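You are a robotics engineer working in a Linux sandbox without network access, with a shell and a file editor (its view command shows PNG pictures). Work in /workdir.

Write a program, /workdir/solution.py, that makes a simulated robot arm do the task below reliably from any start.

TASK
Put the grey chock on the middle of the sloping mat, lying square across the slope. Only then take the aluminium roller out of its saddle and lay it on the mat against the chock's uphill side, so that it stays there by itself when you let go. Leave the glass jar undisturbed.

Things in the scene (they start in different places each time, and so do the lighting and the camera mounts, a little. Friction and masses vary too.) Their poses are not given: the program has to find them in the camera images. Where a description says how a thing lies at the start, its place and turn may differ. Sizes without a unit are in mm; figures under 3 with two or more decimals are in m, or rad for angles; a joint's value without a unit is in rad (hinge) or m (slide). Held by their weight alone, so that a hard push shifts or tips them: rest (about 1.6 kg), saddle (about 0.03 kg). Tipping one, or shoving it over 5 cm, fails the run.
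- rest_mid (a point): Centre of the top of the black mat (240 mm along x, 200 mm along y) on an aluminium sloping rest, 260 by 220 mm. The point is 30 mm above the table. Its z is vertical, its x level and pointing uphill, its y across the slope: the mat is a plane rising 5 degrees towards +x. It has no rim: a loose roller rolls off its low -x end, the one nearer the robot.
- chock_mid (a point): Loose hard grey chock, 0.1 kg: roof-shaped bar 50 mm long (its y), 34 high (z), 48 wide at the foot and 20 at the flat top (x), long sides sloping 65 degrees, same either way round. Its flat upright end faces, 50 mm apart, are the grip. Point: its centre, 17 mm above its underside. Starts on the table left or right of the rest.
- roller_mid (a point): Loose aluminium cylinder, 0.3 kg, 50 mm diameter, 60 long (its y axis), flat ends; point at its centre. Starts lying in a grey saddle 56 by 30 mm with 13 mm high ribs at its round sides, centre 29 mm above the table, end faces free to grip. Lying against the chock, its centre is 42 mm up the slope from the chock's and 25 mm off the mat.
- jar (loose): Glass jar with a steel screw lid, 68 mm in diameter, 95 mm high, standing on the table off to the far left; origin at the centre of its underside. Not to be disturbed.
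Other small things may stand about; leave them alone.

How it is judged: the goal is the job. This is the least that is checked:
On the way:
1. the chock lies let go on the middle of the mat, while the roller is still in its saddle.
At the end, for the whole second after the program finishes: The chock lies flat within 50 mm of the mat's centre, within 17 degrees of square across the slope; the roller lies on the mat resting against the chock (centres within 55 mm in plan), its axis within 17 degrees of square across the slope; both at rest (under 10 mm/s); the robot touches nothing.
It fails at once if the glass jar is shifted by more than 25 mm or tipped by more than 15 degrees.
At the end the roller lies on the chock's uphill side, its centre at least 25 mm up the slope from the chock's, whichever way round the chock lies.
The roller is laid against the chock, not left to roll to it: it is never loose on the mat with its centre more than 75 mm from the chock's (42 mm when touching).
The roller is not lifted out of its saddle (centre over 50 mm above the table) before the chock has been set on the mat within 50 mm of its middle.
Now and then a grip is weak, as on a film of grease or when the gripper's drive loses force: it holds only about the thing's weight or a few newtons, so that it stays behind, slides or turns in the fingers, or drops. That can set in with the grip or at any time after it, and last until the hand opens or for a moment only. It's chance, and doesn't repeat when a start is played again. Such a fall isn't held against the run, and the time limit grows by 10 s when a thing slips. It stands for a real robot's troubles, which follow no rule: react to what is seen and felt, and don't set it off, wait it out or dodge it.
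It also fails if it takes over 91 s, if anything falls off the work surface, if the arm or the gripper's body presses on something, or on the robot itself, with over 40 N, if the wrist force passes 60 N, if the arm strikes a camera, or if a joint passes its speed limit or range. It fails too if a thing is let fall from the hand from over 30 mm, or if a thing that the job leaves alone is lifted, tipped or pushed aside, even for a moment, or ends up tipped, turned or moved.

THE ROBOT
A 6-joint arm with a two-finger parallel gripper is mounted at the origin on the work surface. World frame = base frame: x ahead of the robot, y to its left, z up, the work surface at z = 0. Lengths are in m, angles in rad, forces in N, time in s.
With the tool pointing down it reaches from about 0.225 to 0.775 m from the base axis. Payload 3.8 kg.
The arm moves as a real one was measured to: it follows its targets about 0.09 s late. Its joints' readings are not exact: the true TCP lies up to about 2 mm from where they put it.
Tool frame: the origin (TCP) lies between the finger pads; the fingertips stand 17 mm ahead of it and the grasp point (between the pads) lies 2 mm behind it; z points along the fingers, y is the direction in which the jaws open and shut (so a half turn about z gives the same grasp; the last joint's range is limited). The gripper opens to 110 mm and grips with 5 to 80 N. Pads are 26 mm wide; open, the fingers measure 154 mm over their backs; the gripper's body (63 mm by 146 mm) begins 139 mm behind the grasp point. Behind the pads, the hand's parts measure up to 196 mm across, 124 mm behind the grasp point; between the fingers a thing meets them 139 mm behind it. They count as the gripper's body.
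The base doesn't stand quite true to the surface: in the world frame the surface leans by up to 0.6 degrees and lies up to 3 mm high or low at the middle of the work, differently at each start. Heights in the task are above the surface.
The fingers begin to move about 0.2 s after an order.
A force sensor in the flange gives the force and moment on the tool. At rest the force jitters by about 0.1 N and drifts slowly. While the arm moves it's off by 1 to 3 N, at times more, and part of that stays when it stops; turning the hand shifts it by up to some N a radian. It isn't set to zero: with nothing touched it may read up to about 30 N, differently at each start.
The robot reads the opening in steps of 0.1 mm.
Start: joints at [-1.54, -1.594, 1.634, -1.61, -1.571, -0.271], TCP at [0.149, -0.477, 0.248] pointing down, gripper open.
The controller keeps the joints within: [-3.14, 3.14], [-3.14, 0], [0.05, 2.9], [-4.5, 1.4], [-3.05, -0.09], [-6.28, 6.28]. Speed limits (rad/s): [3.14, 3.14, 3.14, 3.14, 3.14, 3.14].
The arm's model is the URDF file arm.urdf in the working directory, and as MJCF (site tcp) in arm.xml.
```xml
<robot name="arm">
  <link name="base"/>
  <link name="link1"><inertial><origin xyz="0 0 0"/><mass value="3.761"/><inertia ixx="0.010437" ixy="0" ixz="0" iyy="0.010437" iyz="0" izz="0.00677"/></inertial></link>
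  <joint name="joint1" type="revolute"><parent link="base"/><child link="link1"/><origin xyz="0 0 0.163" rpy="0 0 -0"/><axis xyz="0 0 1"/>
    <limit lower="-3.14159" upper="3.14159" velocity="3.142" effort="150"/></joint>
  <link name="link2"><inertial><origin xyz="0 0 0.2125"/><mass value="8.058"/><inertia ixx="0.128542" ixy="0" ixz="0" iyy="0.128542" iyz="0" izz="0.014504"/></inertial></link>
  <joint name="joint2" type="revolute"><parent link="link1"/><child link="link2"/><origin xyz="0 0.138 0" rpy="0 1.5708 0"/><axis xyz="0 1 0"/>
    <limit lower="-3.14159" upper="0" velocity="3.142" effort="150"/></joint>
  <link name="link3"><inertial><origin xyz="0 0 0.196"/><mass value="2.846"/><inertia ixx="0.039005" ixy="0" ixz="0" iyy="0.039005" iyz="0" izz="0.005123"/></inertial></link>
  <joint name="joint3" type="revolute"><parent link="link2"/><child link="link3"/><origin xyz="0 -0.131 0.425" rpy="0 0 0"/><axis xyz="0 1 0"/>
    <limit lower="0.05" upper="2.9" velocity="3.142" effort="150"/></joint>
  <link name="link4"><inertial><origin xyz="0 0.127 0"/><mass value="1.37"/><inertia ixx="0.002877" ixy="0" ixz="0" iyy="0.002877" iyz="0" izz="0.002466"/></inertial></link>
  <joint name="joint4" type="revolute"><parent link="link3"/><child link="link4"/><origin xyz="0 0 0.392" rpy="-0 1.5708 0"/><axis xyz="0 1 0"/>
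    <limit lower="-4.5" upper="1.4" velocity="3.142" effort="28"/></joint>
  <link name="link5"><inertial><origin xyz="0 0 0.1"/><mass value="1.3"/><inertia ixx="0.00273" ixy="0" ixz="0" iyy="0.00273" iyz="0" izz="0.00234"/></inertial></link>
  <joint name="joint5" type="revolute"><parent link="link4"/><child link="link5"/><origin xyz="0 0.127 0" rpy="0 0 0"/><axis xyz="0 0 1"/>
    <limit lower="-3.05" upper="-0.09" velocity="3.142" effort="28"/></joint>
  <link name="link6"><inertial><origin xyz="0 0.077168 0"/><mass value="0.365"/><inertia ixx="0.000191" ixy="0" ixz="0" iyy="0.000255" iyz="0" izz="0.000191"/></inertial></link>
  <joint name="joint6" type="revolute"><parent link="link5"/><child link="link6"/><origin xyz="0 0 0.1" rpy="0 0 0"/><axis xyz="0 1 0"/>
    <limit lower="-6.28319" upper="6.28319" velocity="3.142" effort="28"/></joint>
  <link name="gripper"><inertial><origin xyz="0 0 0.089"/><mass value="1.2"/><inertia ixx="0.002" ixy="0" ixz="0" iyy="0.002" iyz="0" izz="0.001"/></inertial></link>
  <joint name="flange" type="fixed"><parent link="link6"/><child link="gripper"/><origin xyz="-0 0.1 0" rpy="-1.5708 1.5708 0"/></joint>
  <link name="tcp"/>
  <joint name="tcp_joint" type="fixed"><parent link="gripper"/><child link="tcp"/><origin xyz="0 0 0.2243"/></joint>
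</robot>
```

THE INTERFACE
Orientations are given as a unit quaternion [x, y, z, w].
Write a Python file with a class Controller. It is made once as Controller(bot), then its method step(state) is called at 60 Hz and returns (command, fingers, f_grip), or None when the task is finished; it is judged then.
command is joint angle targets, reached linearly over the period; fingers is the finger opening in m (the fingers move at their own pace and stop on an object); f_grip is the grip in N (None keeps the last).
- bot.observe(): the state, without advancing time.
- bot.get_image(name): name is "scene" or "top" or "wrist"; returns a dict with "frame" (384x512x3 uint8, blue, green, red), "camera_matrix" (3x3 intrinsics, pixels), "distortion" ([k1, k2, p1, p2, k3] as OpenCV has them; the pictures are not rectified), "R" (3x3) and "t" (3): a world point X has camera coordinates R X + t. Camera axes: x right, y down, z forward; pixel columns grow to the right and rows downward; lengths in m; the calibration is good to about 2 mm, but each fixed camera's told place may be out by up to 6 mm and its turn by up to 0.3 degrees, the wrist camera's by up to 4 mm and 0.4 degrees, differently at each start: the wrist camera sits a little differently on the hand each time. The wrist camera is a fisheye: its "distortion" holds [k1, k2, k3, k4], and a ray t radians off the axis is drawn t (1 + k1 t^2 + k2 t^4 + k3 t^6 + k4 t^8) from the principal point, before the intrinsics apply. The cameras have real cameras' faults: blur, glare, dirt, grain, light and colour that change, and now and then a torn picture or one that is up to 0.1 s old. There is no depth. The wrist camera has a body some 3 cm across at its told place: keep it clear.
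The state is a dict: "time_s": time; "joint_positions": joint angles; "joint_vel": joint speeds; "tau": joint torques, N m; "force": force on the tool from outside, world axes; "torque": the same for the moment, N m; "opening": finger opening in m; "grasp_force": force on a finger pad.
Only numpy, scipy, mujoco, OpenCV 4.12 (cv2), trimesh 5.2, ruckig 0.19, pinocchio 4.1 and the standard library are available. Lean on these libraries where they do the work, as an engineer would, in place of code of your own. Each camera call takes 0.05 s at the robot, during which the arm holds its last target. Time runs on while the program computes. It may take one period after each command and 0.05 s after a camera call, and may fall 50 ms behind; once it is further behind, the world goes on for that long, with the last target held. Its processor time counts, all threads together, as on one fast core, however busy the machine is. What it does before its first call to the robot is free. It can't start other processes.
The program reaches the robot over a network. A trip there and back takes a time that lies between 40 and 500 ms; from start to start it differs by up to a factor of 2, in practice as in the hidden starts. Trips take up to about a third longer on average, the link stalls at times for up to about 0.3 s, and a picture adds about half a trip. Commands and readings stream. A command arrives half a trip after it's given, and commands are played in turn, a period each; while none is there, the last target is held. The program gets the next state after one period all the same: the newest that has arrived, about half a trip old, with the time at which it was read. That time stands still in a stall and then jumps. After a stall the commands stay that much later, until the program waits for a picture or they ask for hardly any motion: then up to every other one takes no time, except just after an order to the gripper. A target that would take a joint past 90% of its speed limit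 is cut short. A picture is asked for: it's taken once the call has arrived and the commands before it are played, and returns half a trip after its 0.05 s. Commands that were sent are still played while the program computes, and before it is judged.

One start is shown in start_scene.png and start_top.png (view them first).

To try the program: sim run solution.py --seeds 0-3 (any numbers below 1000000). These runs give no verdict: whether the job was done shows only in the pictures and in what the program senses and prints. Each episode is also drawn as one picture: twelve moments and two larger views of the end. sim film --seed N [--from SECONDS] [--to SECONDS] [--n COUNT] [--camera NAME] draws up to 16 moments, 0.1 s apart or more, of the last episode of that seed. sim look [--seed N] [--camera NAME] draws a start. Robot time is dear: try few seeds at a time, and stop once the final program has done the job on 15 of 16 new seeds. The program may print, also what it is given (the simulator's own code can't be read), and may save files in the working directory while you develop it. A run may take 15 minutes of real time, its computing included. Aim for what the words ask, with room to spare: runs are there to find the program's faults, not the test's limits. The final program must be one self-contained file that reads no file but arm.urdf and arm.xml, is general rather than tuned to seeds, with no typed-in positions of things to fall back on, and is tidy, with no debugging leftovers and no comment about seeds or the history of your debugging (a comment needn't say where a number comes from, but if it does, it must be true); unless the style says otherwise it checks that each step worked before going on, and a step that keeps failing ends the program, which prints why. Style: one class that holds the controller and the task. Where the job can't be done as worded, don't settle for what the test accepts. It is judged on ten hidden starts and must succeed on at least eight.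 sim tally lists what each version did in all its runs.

View /workdir/start_scene.png

View /workdir/start_top.png

```bash
cd /workdir; ls -la; cat arm.xml; sim --help; nproc; python -V
```

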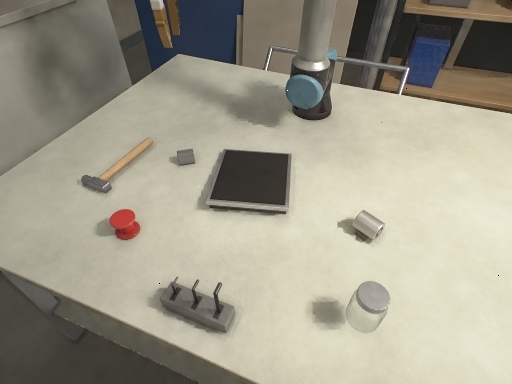

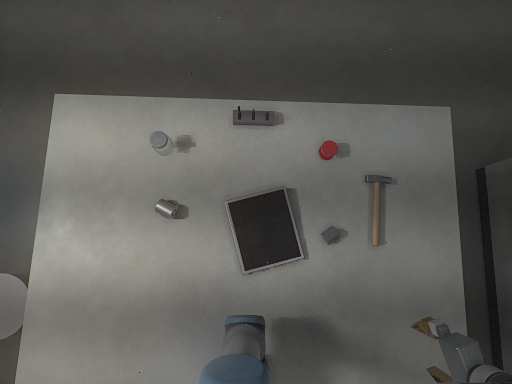

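```text
total 424
drwxr-xr-x  3 agent agent   4096 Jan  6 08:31 .
drwxr-xr-x 23 root  root    4096 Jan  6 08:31 ..
-rw-r--r--  1 agent agent   2853 Jan  1  1970 arm.urdf
-rw-r--r--  1 agent agent   1907 Jan  1  1970 arm.xml
drwxr-xr-x  2 agent agent   4096 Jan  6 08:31 pics
-rw-r--r--  1 agent agent 199666 Jan  1  1970 start_scene.png
-rw-r--r--  1 agent agent 211158 Jan  1  1970 start_top.png
<mujoco model="arm">
  <compiler angle="radian" eulerseq="XYZ"/>
  <worldbody>
    <body name="link1" pos="0 0 0.163" euler="0 0 -0">
      <joint name="joint1" axis="0 0 1" range="-3.14159 3.14159" armature="2.93"/>
      <inertial pos="0 0 0" mass="3.761" fullinertia="0.010437 0.010437 0.00677 0 0 0"/>
      <body name="link2" pos="0 0.138 0" euler="0 1.5708 0">
        <joint name="joint2" axis="0 1 0" range="-3.14159 0" armature="2.94"/>
        <inertial pos="0 0 0.2125" mass="8.058" fullinertia="0.128542 0.128542 0.014504 0 0 0"/>
        <body name="link3" pos="0 -0.131 0.425" euler="0 0 0">
          <joint name="joint3" axis="0 1 0" range="0.05 2.9" armature="2.6"/>
          <inertial pos="0 0 0.196" mass="2.846" fullinertia="0.039005 0.039005 0.005123 0 0 0"/>
          <body name="link4" pos="0 0 0.392" euler="-0 1.5708 0">
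            <joint name="joint4" axis="0 1 0" range="-4.5 1.4" armature="0.307"/>
            <inertial pos="0 0.127 0" mass="1.37" fullinertia="0.002877 0.002877 0.002466 0 0 0"/>
            <body name="link5" pos="0 0.127 0" euler="0 0 0">
              <joint name="joint5" axis="0 0 1" range="-3.05 -0.09" armature="0.302"/>
              <inertial pos="0 0 0.1" mass="1.3" fullinertia="0.00273 0.00273 0.00234 0 0 0"/>
              <body name="link6" pos="0 0 0.1" euler="0 0 0">
                <joint name="joint6" axis="0 1 0" range="-6.28319 6.28319" armature="0.292"/>
                <inertial pos="0 0.077168 0" mass="0.365" fullinertia="0.000191 0.000255 0.000191 0 0 0"/>
                <body name="gripper" pos="-0 0.1 0" euler="-1.5708 1.5708 0">
                  <inertial pos="0 0 0.089" mass="1.2" diaginertia="0.002 0.002 0.001"/>
                  <site name="tcp" pos="0 0 0.2243"/>
                </body>
              </body>
            </body>
          </body>
        </body>
      </body>
    </body>
  </worldbody>
</mujoco>usage: sim [-h] {run,look,film,tally} ...

positional arguments:
  {run,look,film,tally}

options:
  -h, --help            show this help message and exit
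4
Python 3.13.15
```

```bash
cd /workdir; for c in run look film tally; do sim $c --help; done; ls pics; sim look --seed 1; sim look --seed 2 --camera wrist; ls pics
```

```text
usage: sim run [-h] [--seeds SEEDS] [--film] program

positional arguments:
  program

options:
  -h, --help     show this help message and exit
  --seeds SEEDS
  --film
usage: sim look [-h] [--seed SEED] [--camera CAMERA]

options:
  -h, --help       show this help message and exit
  --seed SEED
  --camera CAMERA
usage: sim film [-h] [--seed SEED] [--from START] [--to STOP] [--n N]
                [--camera CAMERA]

options:
  -h, --help       show this help message and exit
  --seed SEED
  --from START
  --to STOP
  --n N
  --camera CAMERA
usage: sim tally [-h] [program]

positional arguments:
  program

options:
  -h, --help  show this help message and exit
picture: /workdir/pics/look_1.png
picture: /workdir/pics/look_2.png
look_1.png
look_2.png
```

View /workdir/pics/look_1.png

View /workdir/pics/look_2.png

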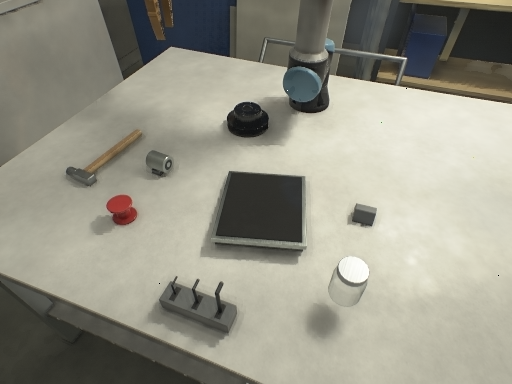

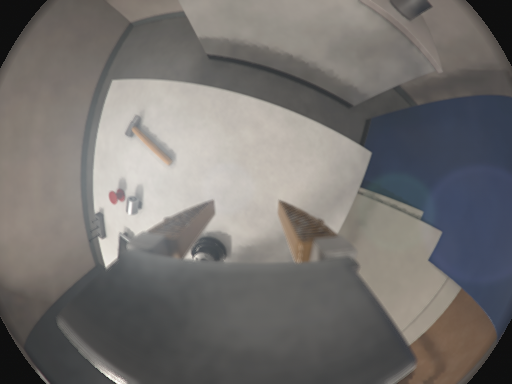

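```bash
cd /workdir; mkdir -p dev data; for s in 2 3 4 5 6 7 8 9 10 11 12 13; do sim look --seed $s --camera top >/dev/null; cp pics/look_$s.png data/top_$s.png; sim look --seed $s --camera scene >/dev/null; cp pics/look_$s.png data/scene_$s.png; done
python -c "
import cv2,numpy as np
for c in ['top','scene']:
    ims=[cv2.imread(f'data/{c}_{s}.png') for s in range(2,14)]
    print(ims[0].shape)
    cv2.imwrite(f'data/m_{c}.png',np.vstack([np.hstack(ims[i:i+4]) for i in (0,4,8)]))
"
cat > dev/grab.py <<'E'
import numpy as np, pickle, time
class Controller:
    def __init__(s,bot):
        s.bot=bot
    def step(s,state):
        print(state)
        for n in ['top','scene','wrist']:
            d=s.bot.get_image(n)
            print(n,{k:v for k,v in d.items() if k!='frame'}, -np.array(d['R']).T@d['t'], s.bot.observe()['time_s'])
        return None
E
sim run dev/grab.py --seeds 0
```

View /workdir/data/m_top.png

View /workdir/data/m_scene.png

```text
(384, 512, 3)
(384, 512, 3)
seed 0: ran (2.18 s)
  peaks (forces smoothed over 0.04 s; joint_speed as a share of its limit): {'wrist_N': 0.02, 'joint_speed': 0.0}
  printed:
    {'time_s': 0.0, 'joint_positions': array([-1.54032 , -1.594308,  1.633836, -1.610292, -1.5708  , -0.271344]), 'joint_vel': array([ 0.00124854, -0.00039278, -0.0018916 , -0.00136396, -0.00196989,
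           -0.00034581]), 'tau': array([-8.26950271e-02, -2.30943768e+01, -2.45910851e+01, -2.83763239e+00,
            9.16864598e-03,  2.44032936e-03]), 'force': array([  8.29146162,  16.032659  , -26.86085682]), 'torque': array([ 0.5609822 , -0.53972985, -0.1477537 ]), 'grasp_force': 0.0, 'opening': 0.11046}
    top {'camera_matrix': array([[330.46933333,   0.        , 255.5       ],
           [  0.        , 330.46933333, 191.5       ],
           [  0.        ,   0.        ,   1.        ]]), 'distortion': array([-0.,  0.,  0.,  0.,  0.]), 'R': array([[-0.00730115, -0.99996617, -0.00378722],
           [-0.98442214,  0.00785289, -0.17564561],
           [ 0.17566941,  0.00244581, -0.98444618]]), 't': array([-0.00788549,  0.58797496,  1.09118616])} [ 0.38706997 -0.01517137  1.1774594 ] 0.2167
    scene {'camera_matrix': array([[319.6 ,   0.  , 256.78],
           [  0.  , 319.6 , 198.7 ],
           [  0.  ,   0.  ,   1.  ]]), 'distortion': array([0.0338, 0.    , 0.    , 0.    , 0.    ]), 'R': array([[-0.40879188,  0.91254023,  0.01263031],
           [ 0.67712501,  0.31255326, -0.66619231],
           [-0.61187493, -0.26378171, -0.74567304]]), 't': array([ 0.23146648, -0.35885878,  1.22986839])} [1.0901395  0.22535679 0.67508726] 0.5167
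    wrist {'camera_matrix': array([[138.37333333,   0.        , 255.5       ],
           [  0.        , 138.37333333, 191.5       ],
           [  0.        ,   0.        ,   1.        ]]), 'distortion': array([ 0.1158, -0.0274,  0.    ,  0.    ]), 'R': array([[-9.55015104e-01, -2.96556450e-01, -6.49733108e-04],
           [-2.88488154e-01,  9.28520317e-01,  2.33719075e-01],
           [-6.87076088e-02,  2.23392687e-01, -9.72303950e-01]]), 't': array([-0.01689611,  0.45534124,  0.57556319])} [ 0.15477009 -0.55638085  0.45318945] 0.8
1 run
```

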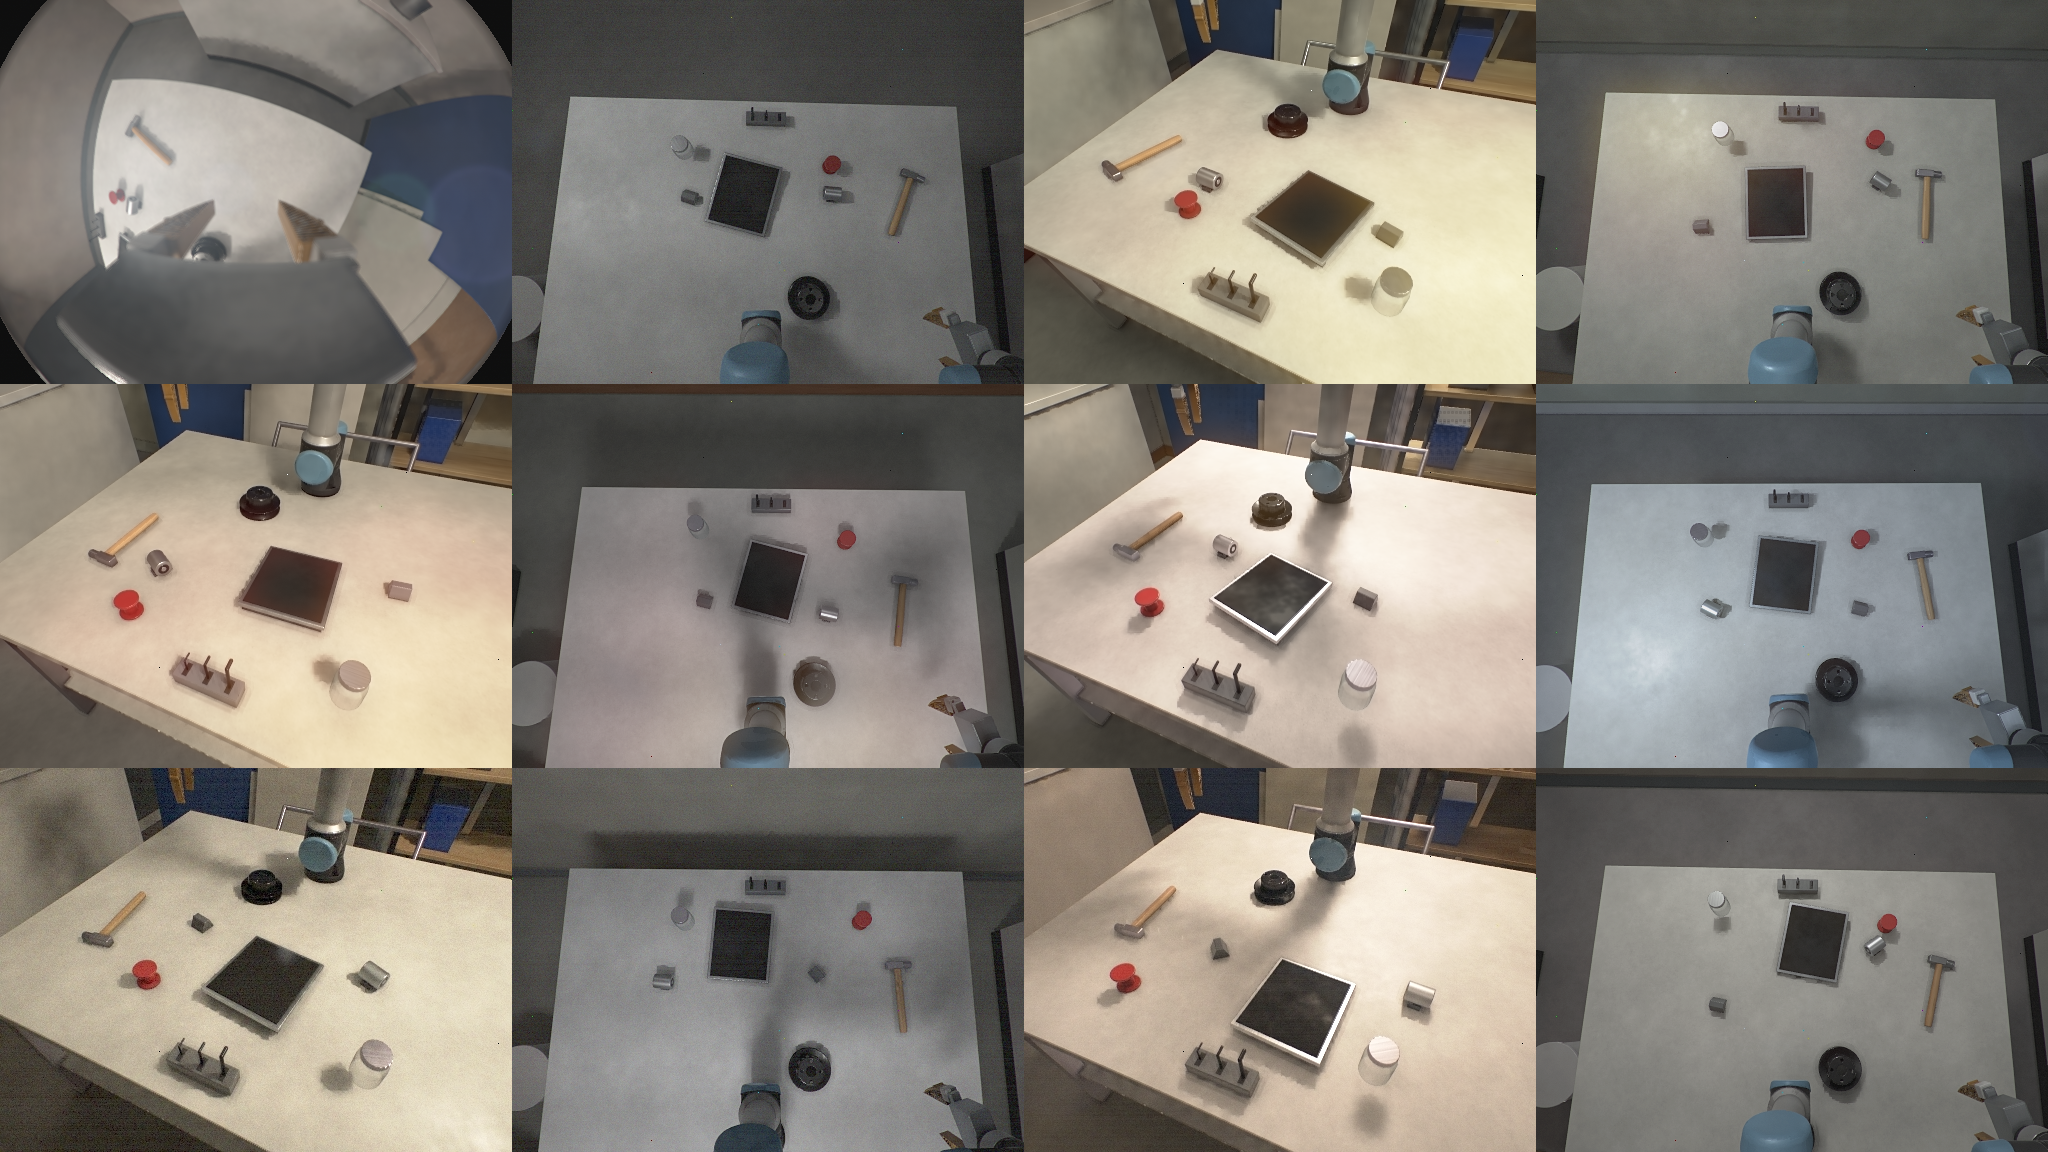

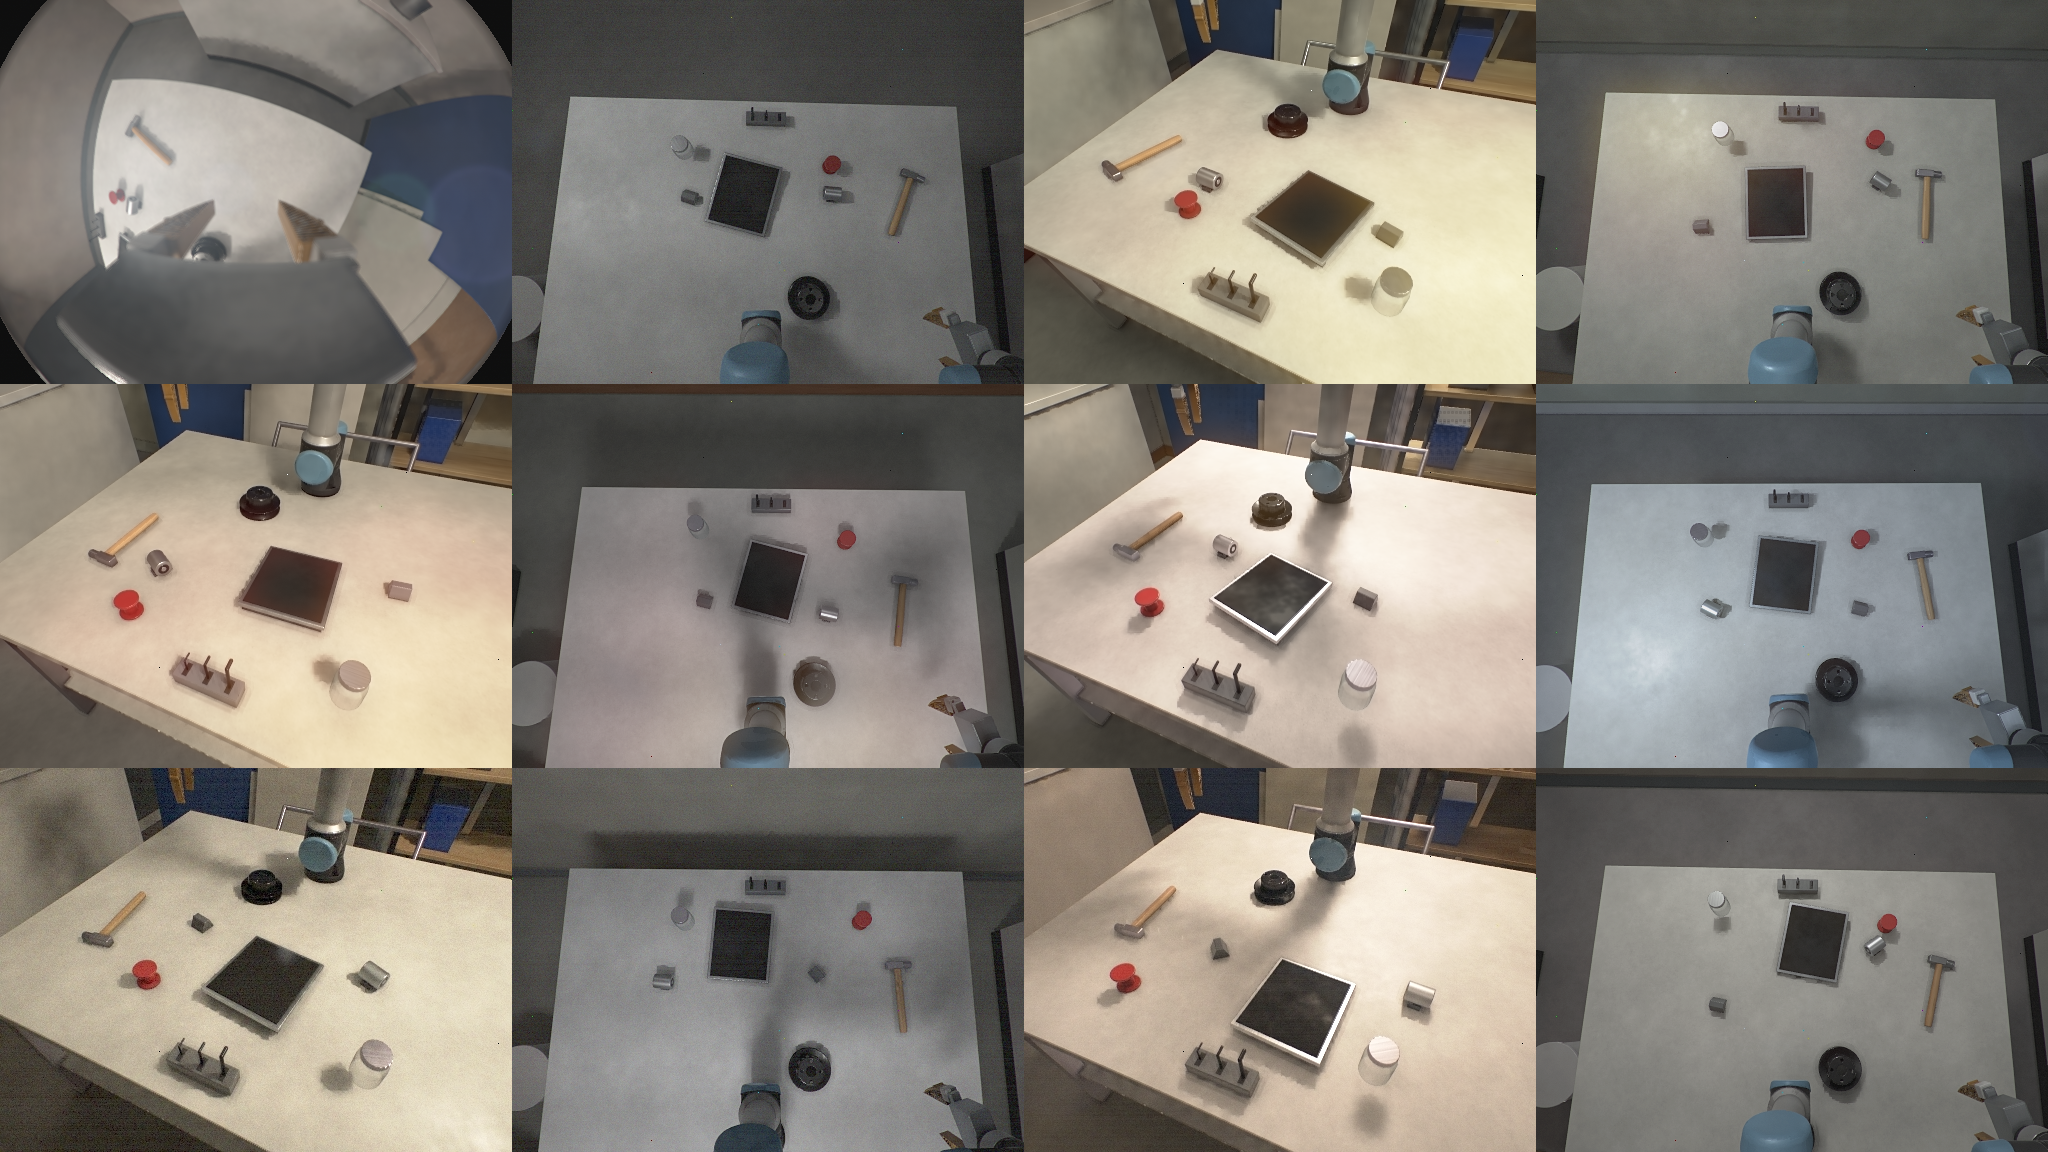

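```bash
cd /workdir; rm data/*; cat > dev/grab.py <<'E'
import numpy as np, pickle, time, os
class Controller:
    def __init__(s,bot):
        s.bot=bot
    def step(s,state):
        out=[]
        for n in ['top','scene','top','scene']:
            d=s.bot.get_image(n); d['name']=n; out.append(d)
        d=s.bot.get_image('wrist'); d['name']='wrist'; d['q']=state['joint_positions'];out.append(d)
        tag='%.4f'%abs(out[0]['t'][0])
        pickle.dump(out,open(f'data/g_{tag}.pkl','wb'))
        print(tag,s.bot.observe()['time_s'],[(-np.array(d['R']).T@d['t']).round(3) for d in out[:2]])
        return None
E
sim run dev/grab.py --seeds 0-7; ls data pics
```

```text
seed 0: ran (2.75 s)
  peaks (forces smoothed over 0.04 s; joint_speed as a share of its limit): {'wrist_N': 0.02, 'joint_speed': 0.0}
  printed:
    0.0079 1.3667 [array([ 0.387, -0.015,  1.177]), array([1.09 , 0.225, 0.675])]
seed 1: ran (2.48 s)
  peaks (forces smoothed over 0.04 s; joint_speed as a share of its limit): {'wrist_N': 0.02, 'joint_speed': 0.0}
  printed:
    0.0130 1.1167 [array([0.378, 0.002, 1.198]), array([1.098, 0.206, 0.63 ])]
seed 2: ran (2.68 s)
  peaks (forces smoothed over 0.04 s; joint_speed as a share of its limit): {'wrist_N': 0.03, 'joint_speed': 0.0}
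  printed:
    0.0198 1.3 [array([0.378, 0.01 , 1.203]), array([1.108, 0.232, 0.658])]
seed 3: ran (2.48 s)
  peaks (forces smoothed over 0.04 s; joint_speed as a share of its limit): {'wrist_N': 0.03, 'joint_speed': 0.0}
  printed:
    0.0010 1.1167 [array([ 3.820e-01, -1.000e-03,  1.198e+00]), array([1.102, 0.218, 0.662])]
seed 4: ran (2.62 s)
  peaks (forces smoothed over 0.04 s; joint_speed as a share of its limit): {'wrist_N': 0.05, 'joint_speed': 0.0}
  printed:
    0.0033 1.25 [array([ 0.378, -0.009,  1.202]), array([1.109, 0.246, 0.658])]
seed 5: ran (2.53 s)
  peaks (forces smoothed over 0.04 s; joint_speed as a share of its limit): {'wrist_N': 0.02, 'joint_speed': 0.0}
  printed:
    0.0005 1.1583 [array([0.38 , 0.003, 1.186]), array([1.097, 0.211, 0.659])]
seed 6: ran (2.59 s)
  peaks (forces smoothed over 0.04 s; joint_speed as a share of its limit): {'wrist_N': 0.02, 'joint_speed': 0.0}
  printed:
    0.0188 1.2333 [array([ 0.416, -0.015,  1.192]), array([1.097, 0.22 , 0.663])]
seed 7: ran (2.4 s)
  peaks (forces smoothed over 0.04 s; joint_speed as a share of its limit): {'wrist_N': 0.05, 'joint_speed': 0.0}
  printed:
    0.0035 1.0417 [array([ 0.362, -0.017,  1.18 ]), array([1.079, 0.208, 0.639])]
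8 run
data:
g_0.0005.pkl
g_0.0010.pkl
g_0.0033.pkl
g_0.0035.pkl
g_0.0079.pkl
g_0.0130.pkl
g_0.0188.pkl
g_0.0198.pkl

pics:
look_1.png
look_10.png
look_11.png
look_12.png
look_13.png
look_14.png
look_15.png
look_16.png
look_17.png
look_18.png
look_19.png
look_2.png
look_20.png
look_21.png
look_22.png
look_23.png
look_24.png
look_25.png
look_26.png
look_3.png
look_4.png
look_5.png
look_6.png
look_7.png
look_8.png
look_9.png
```

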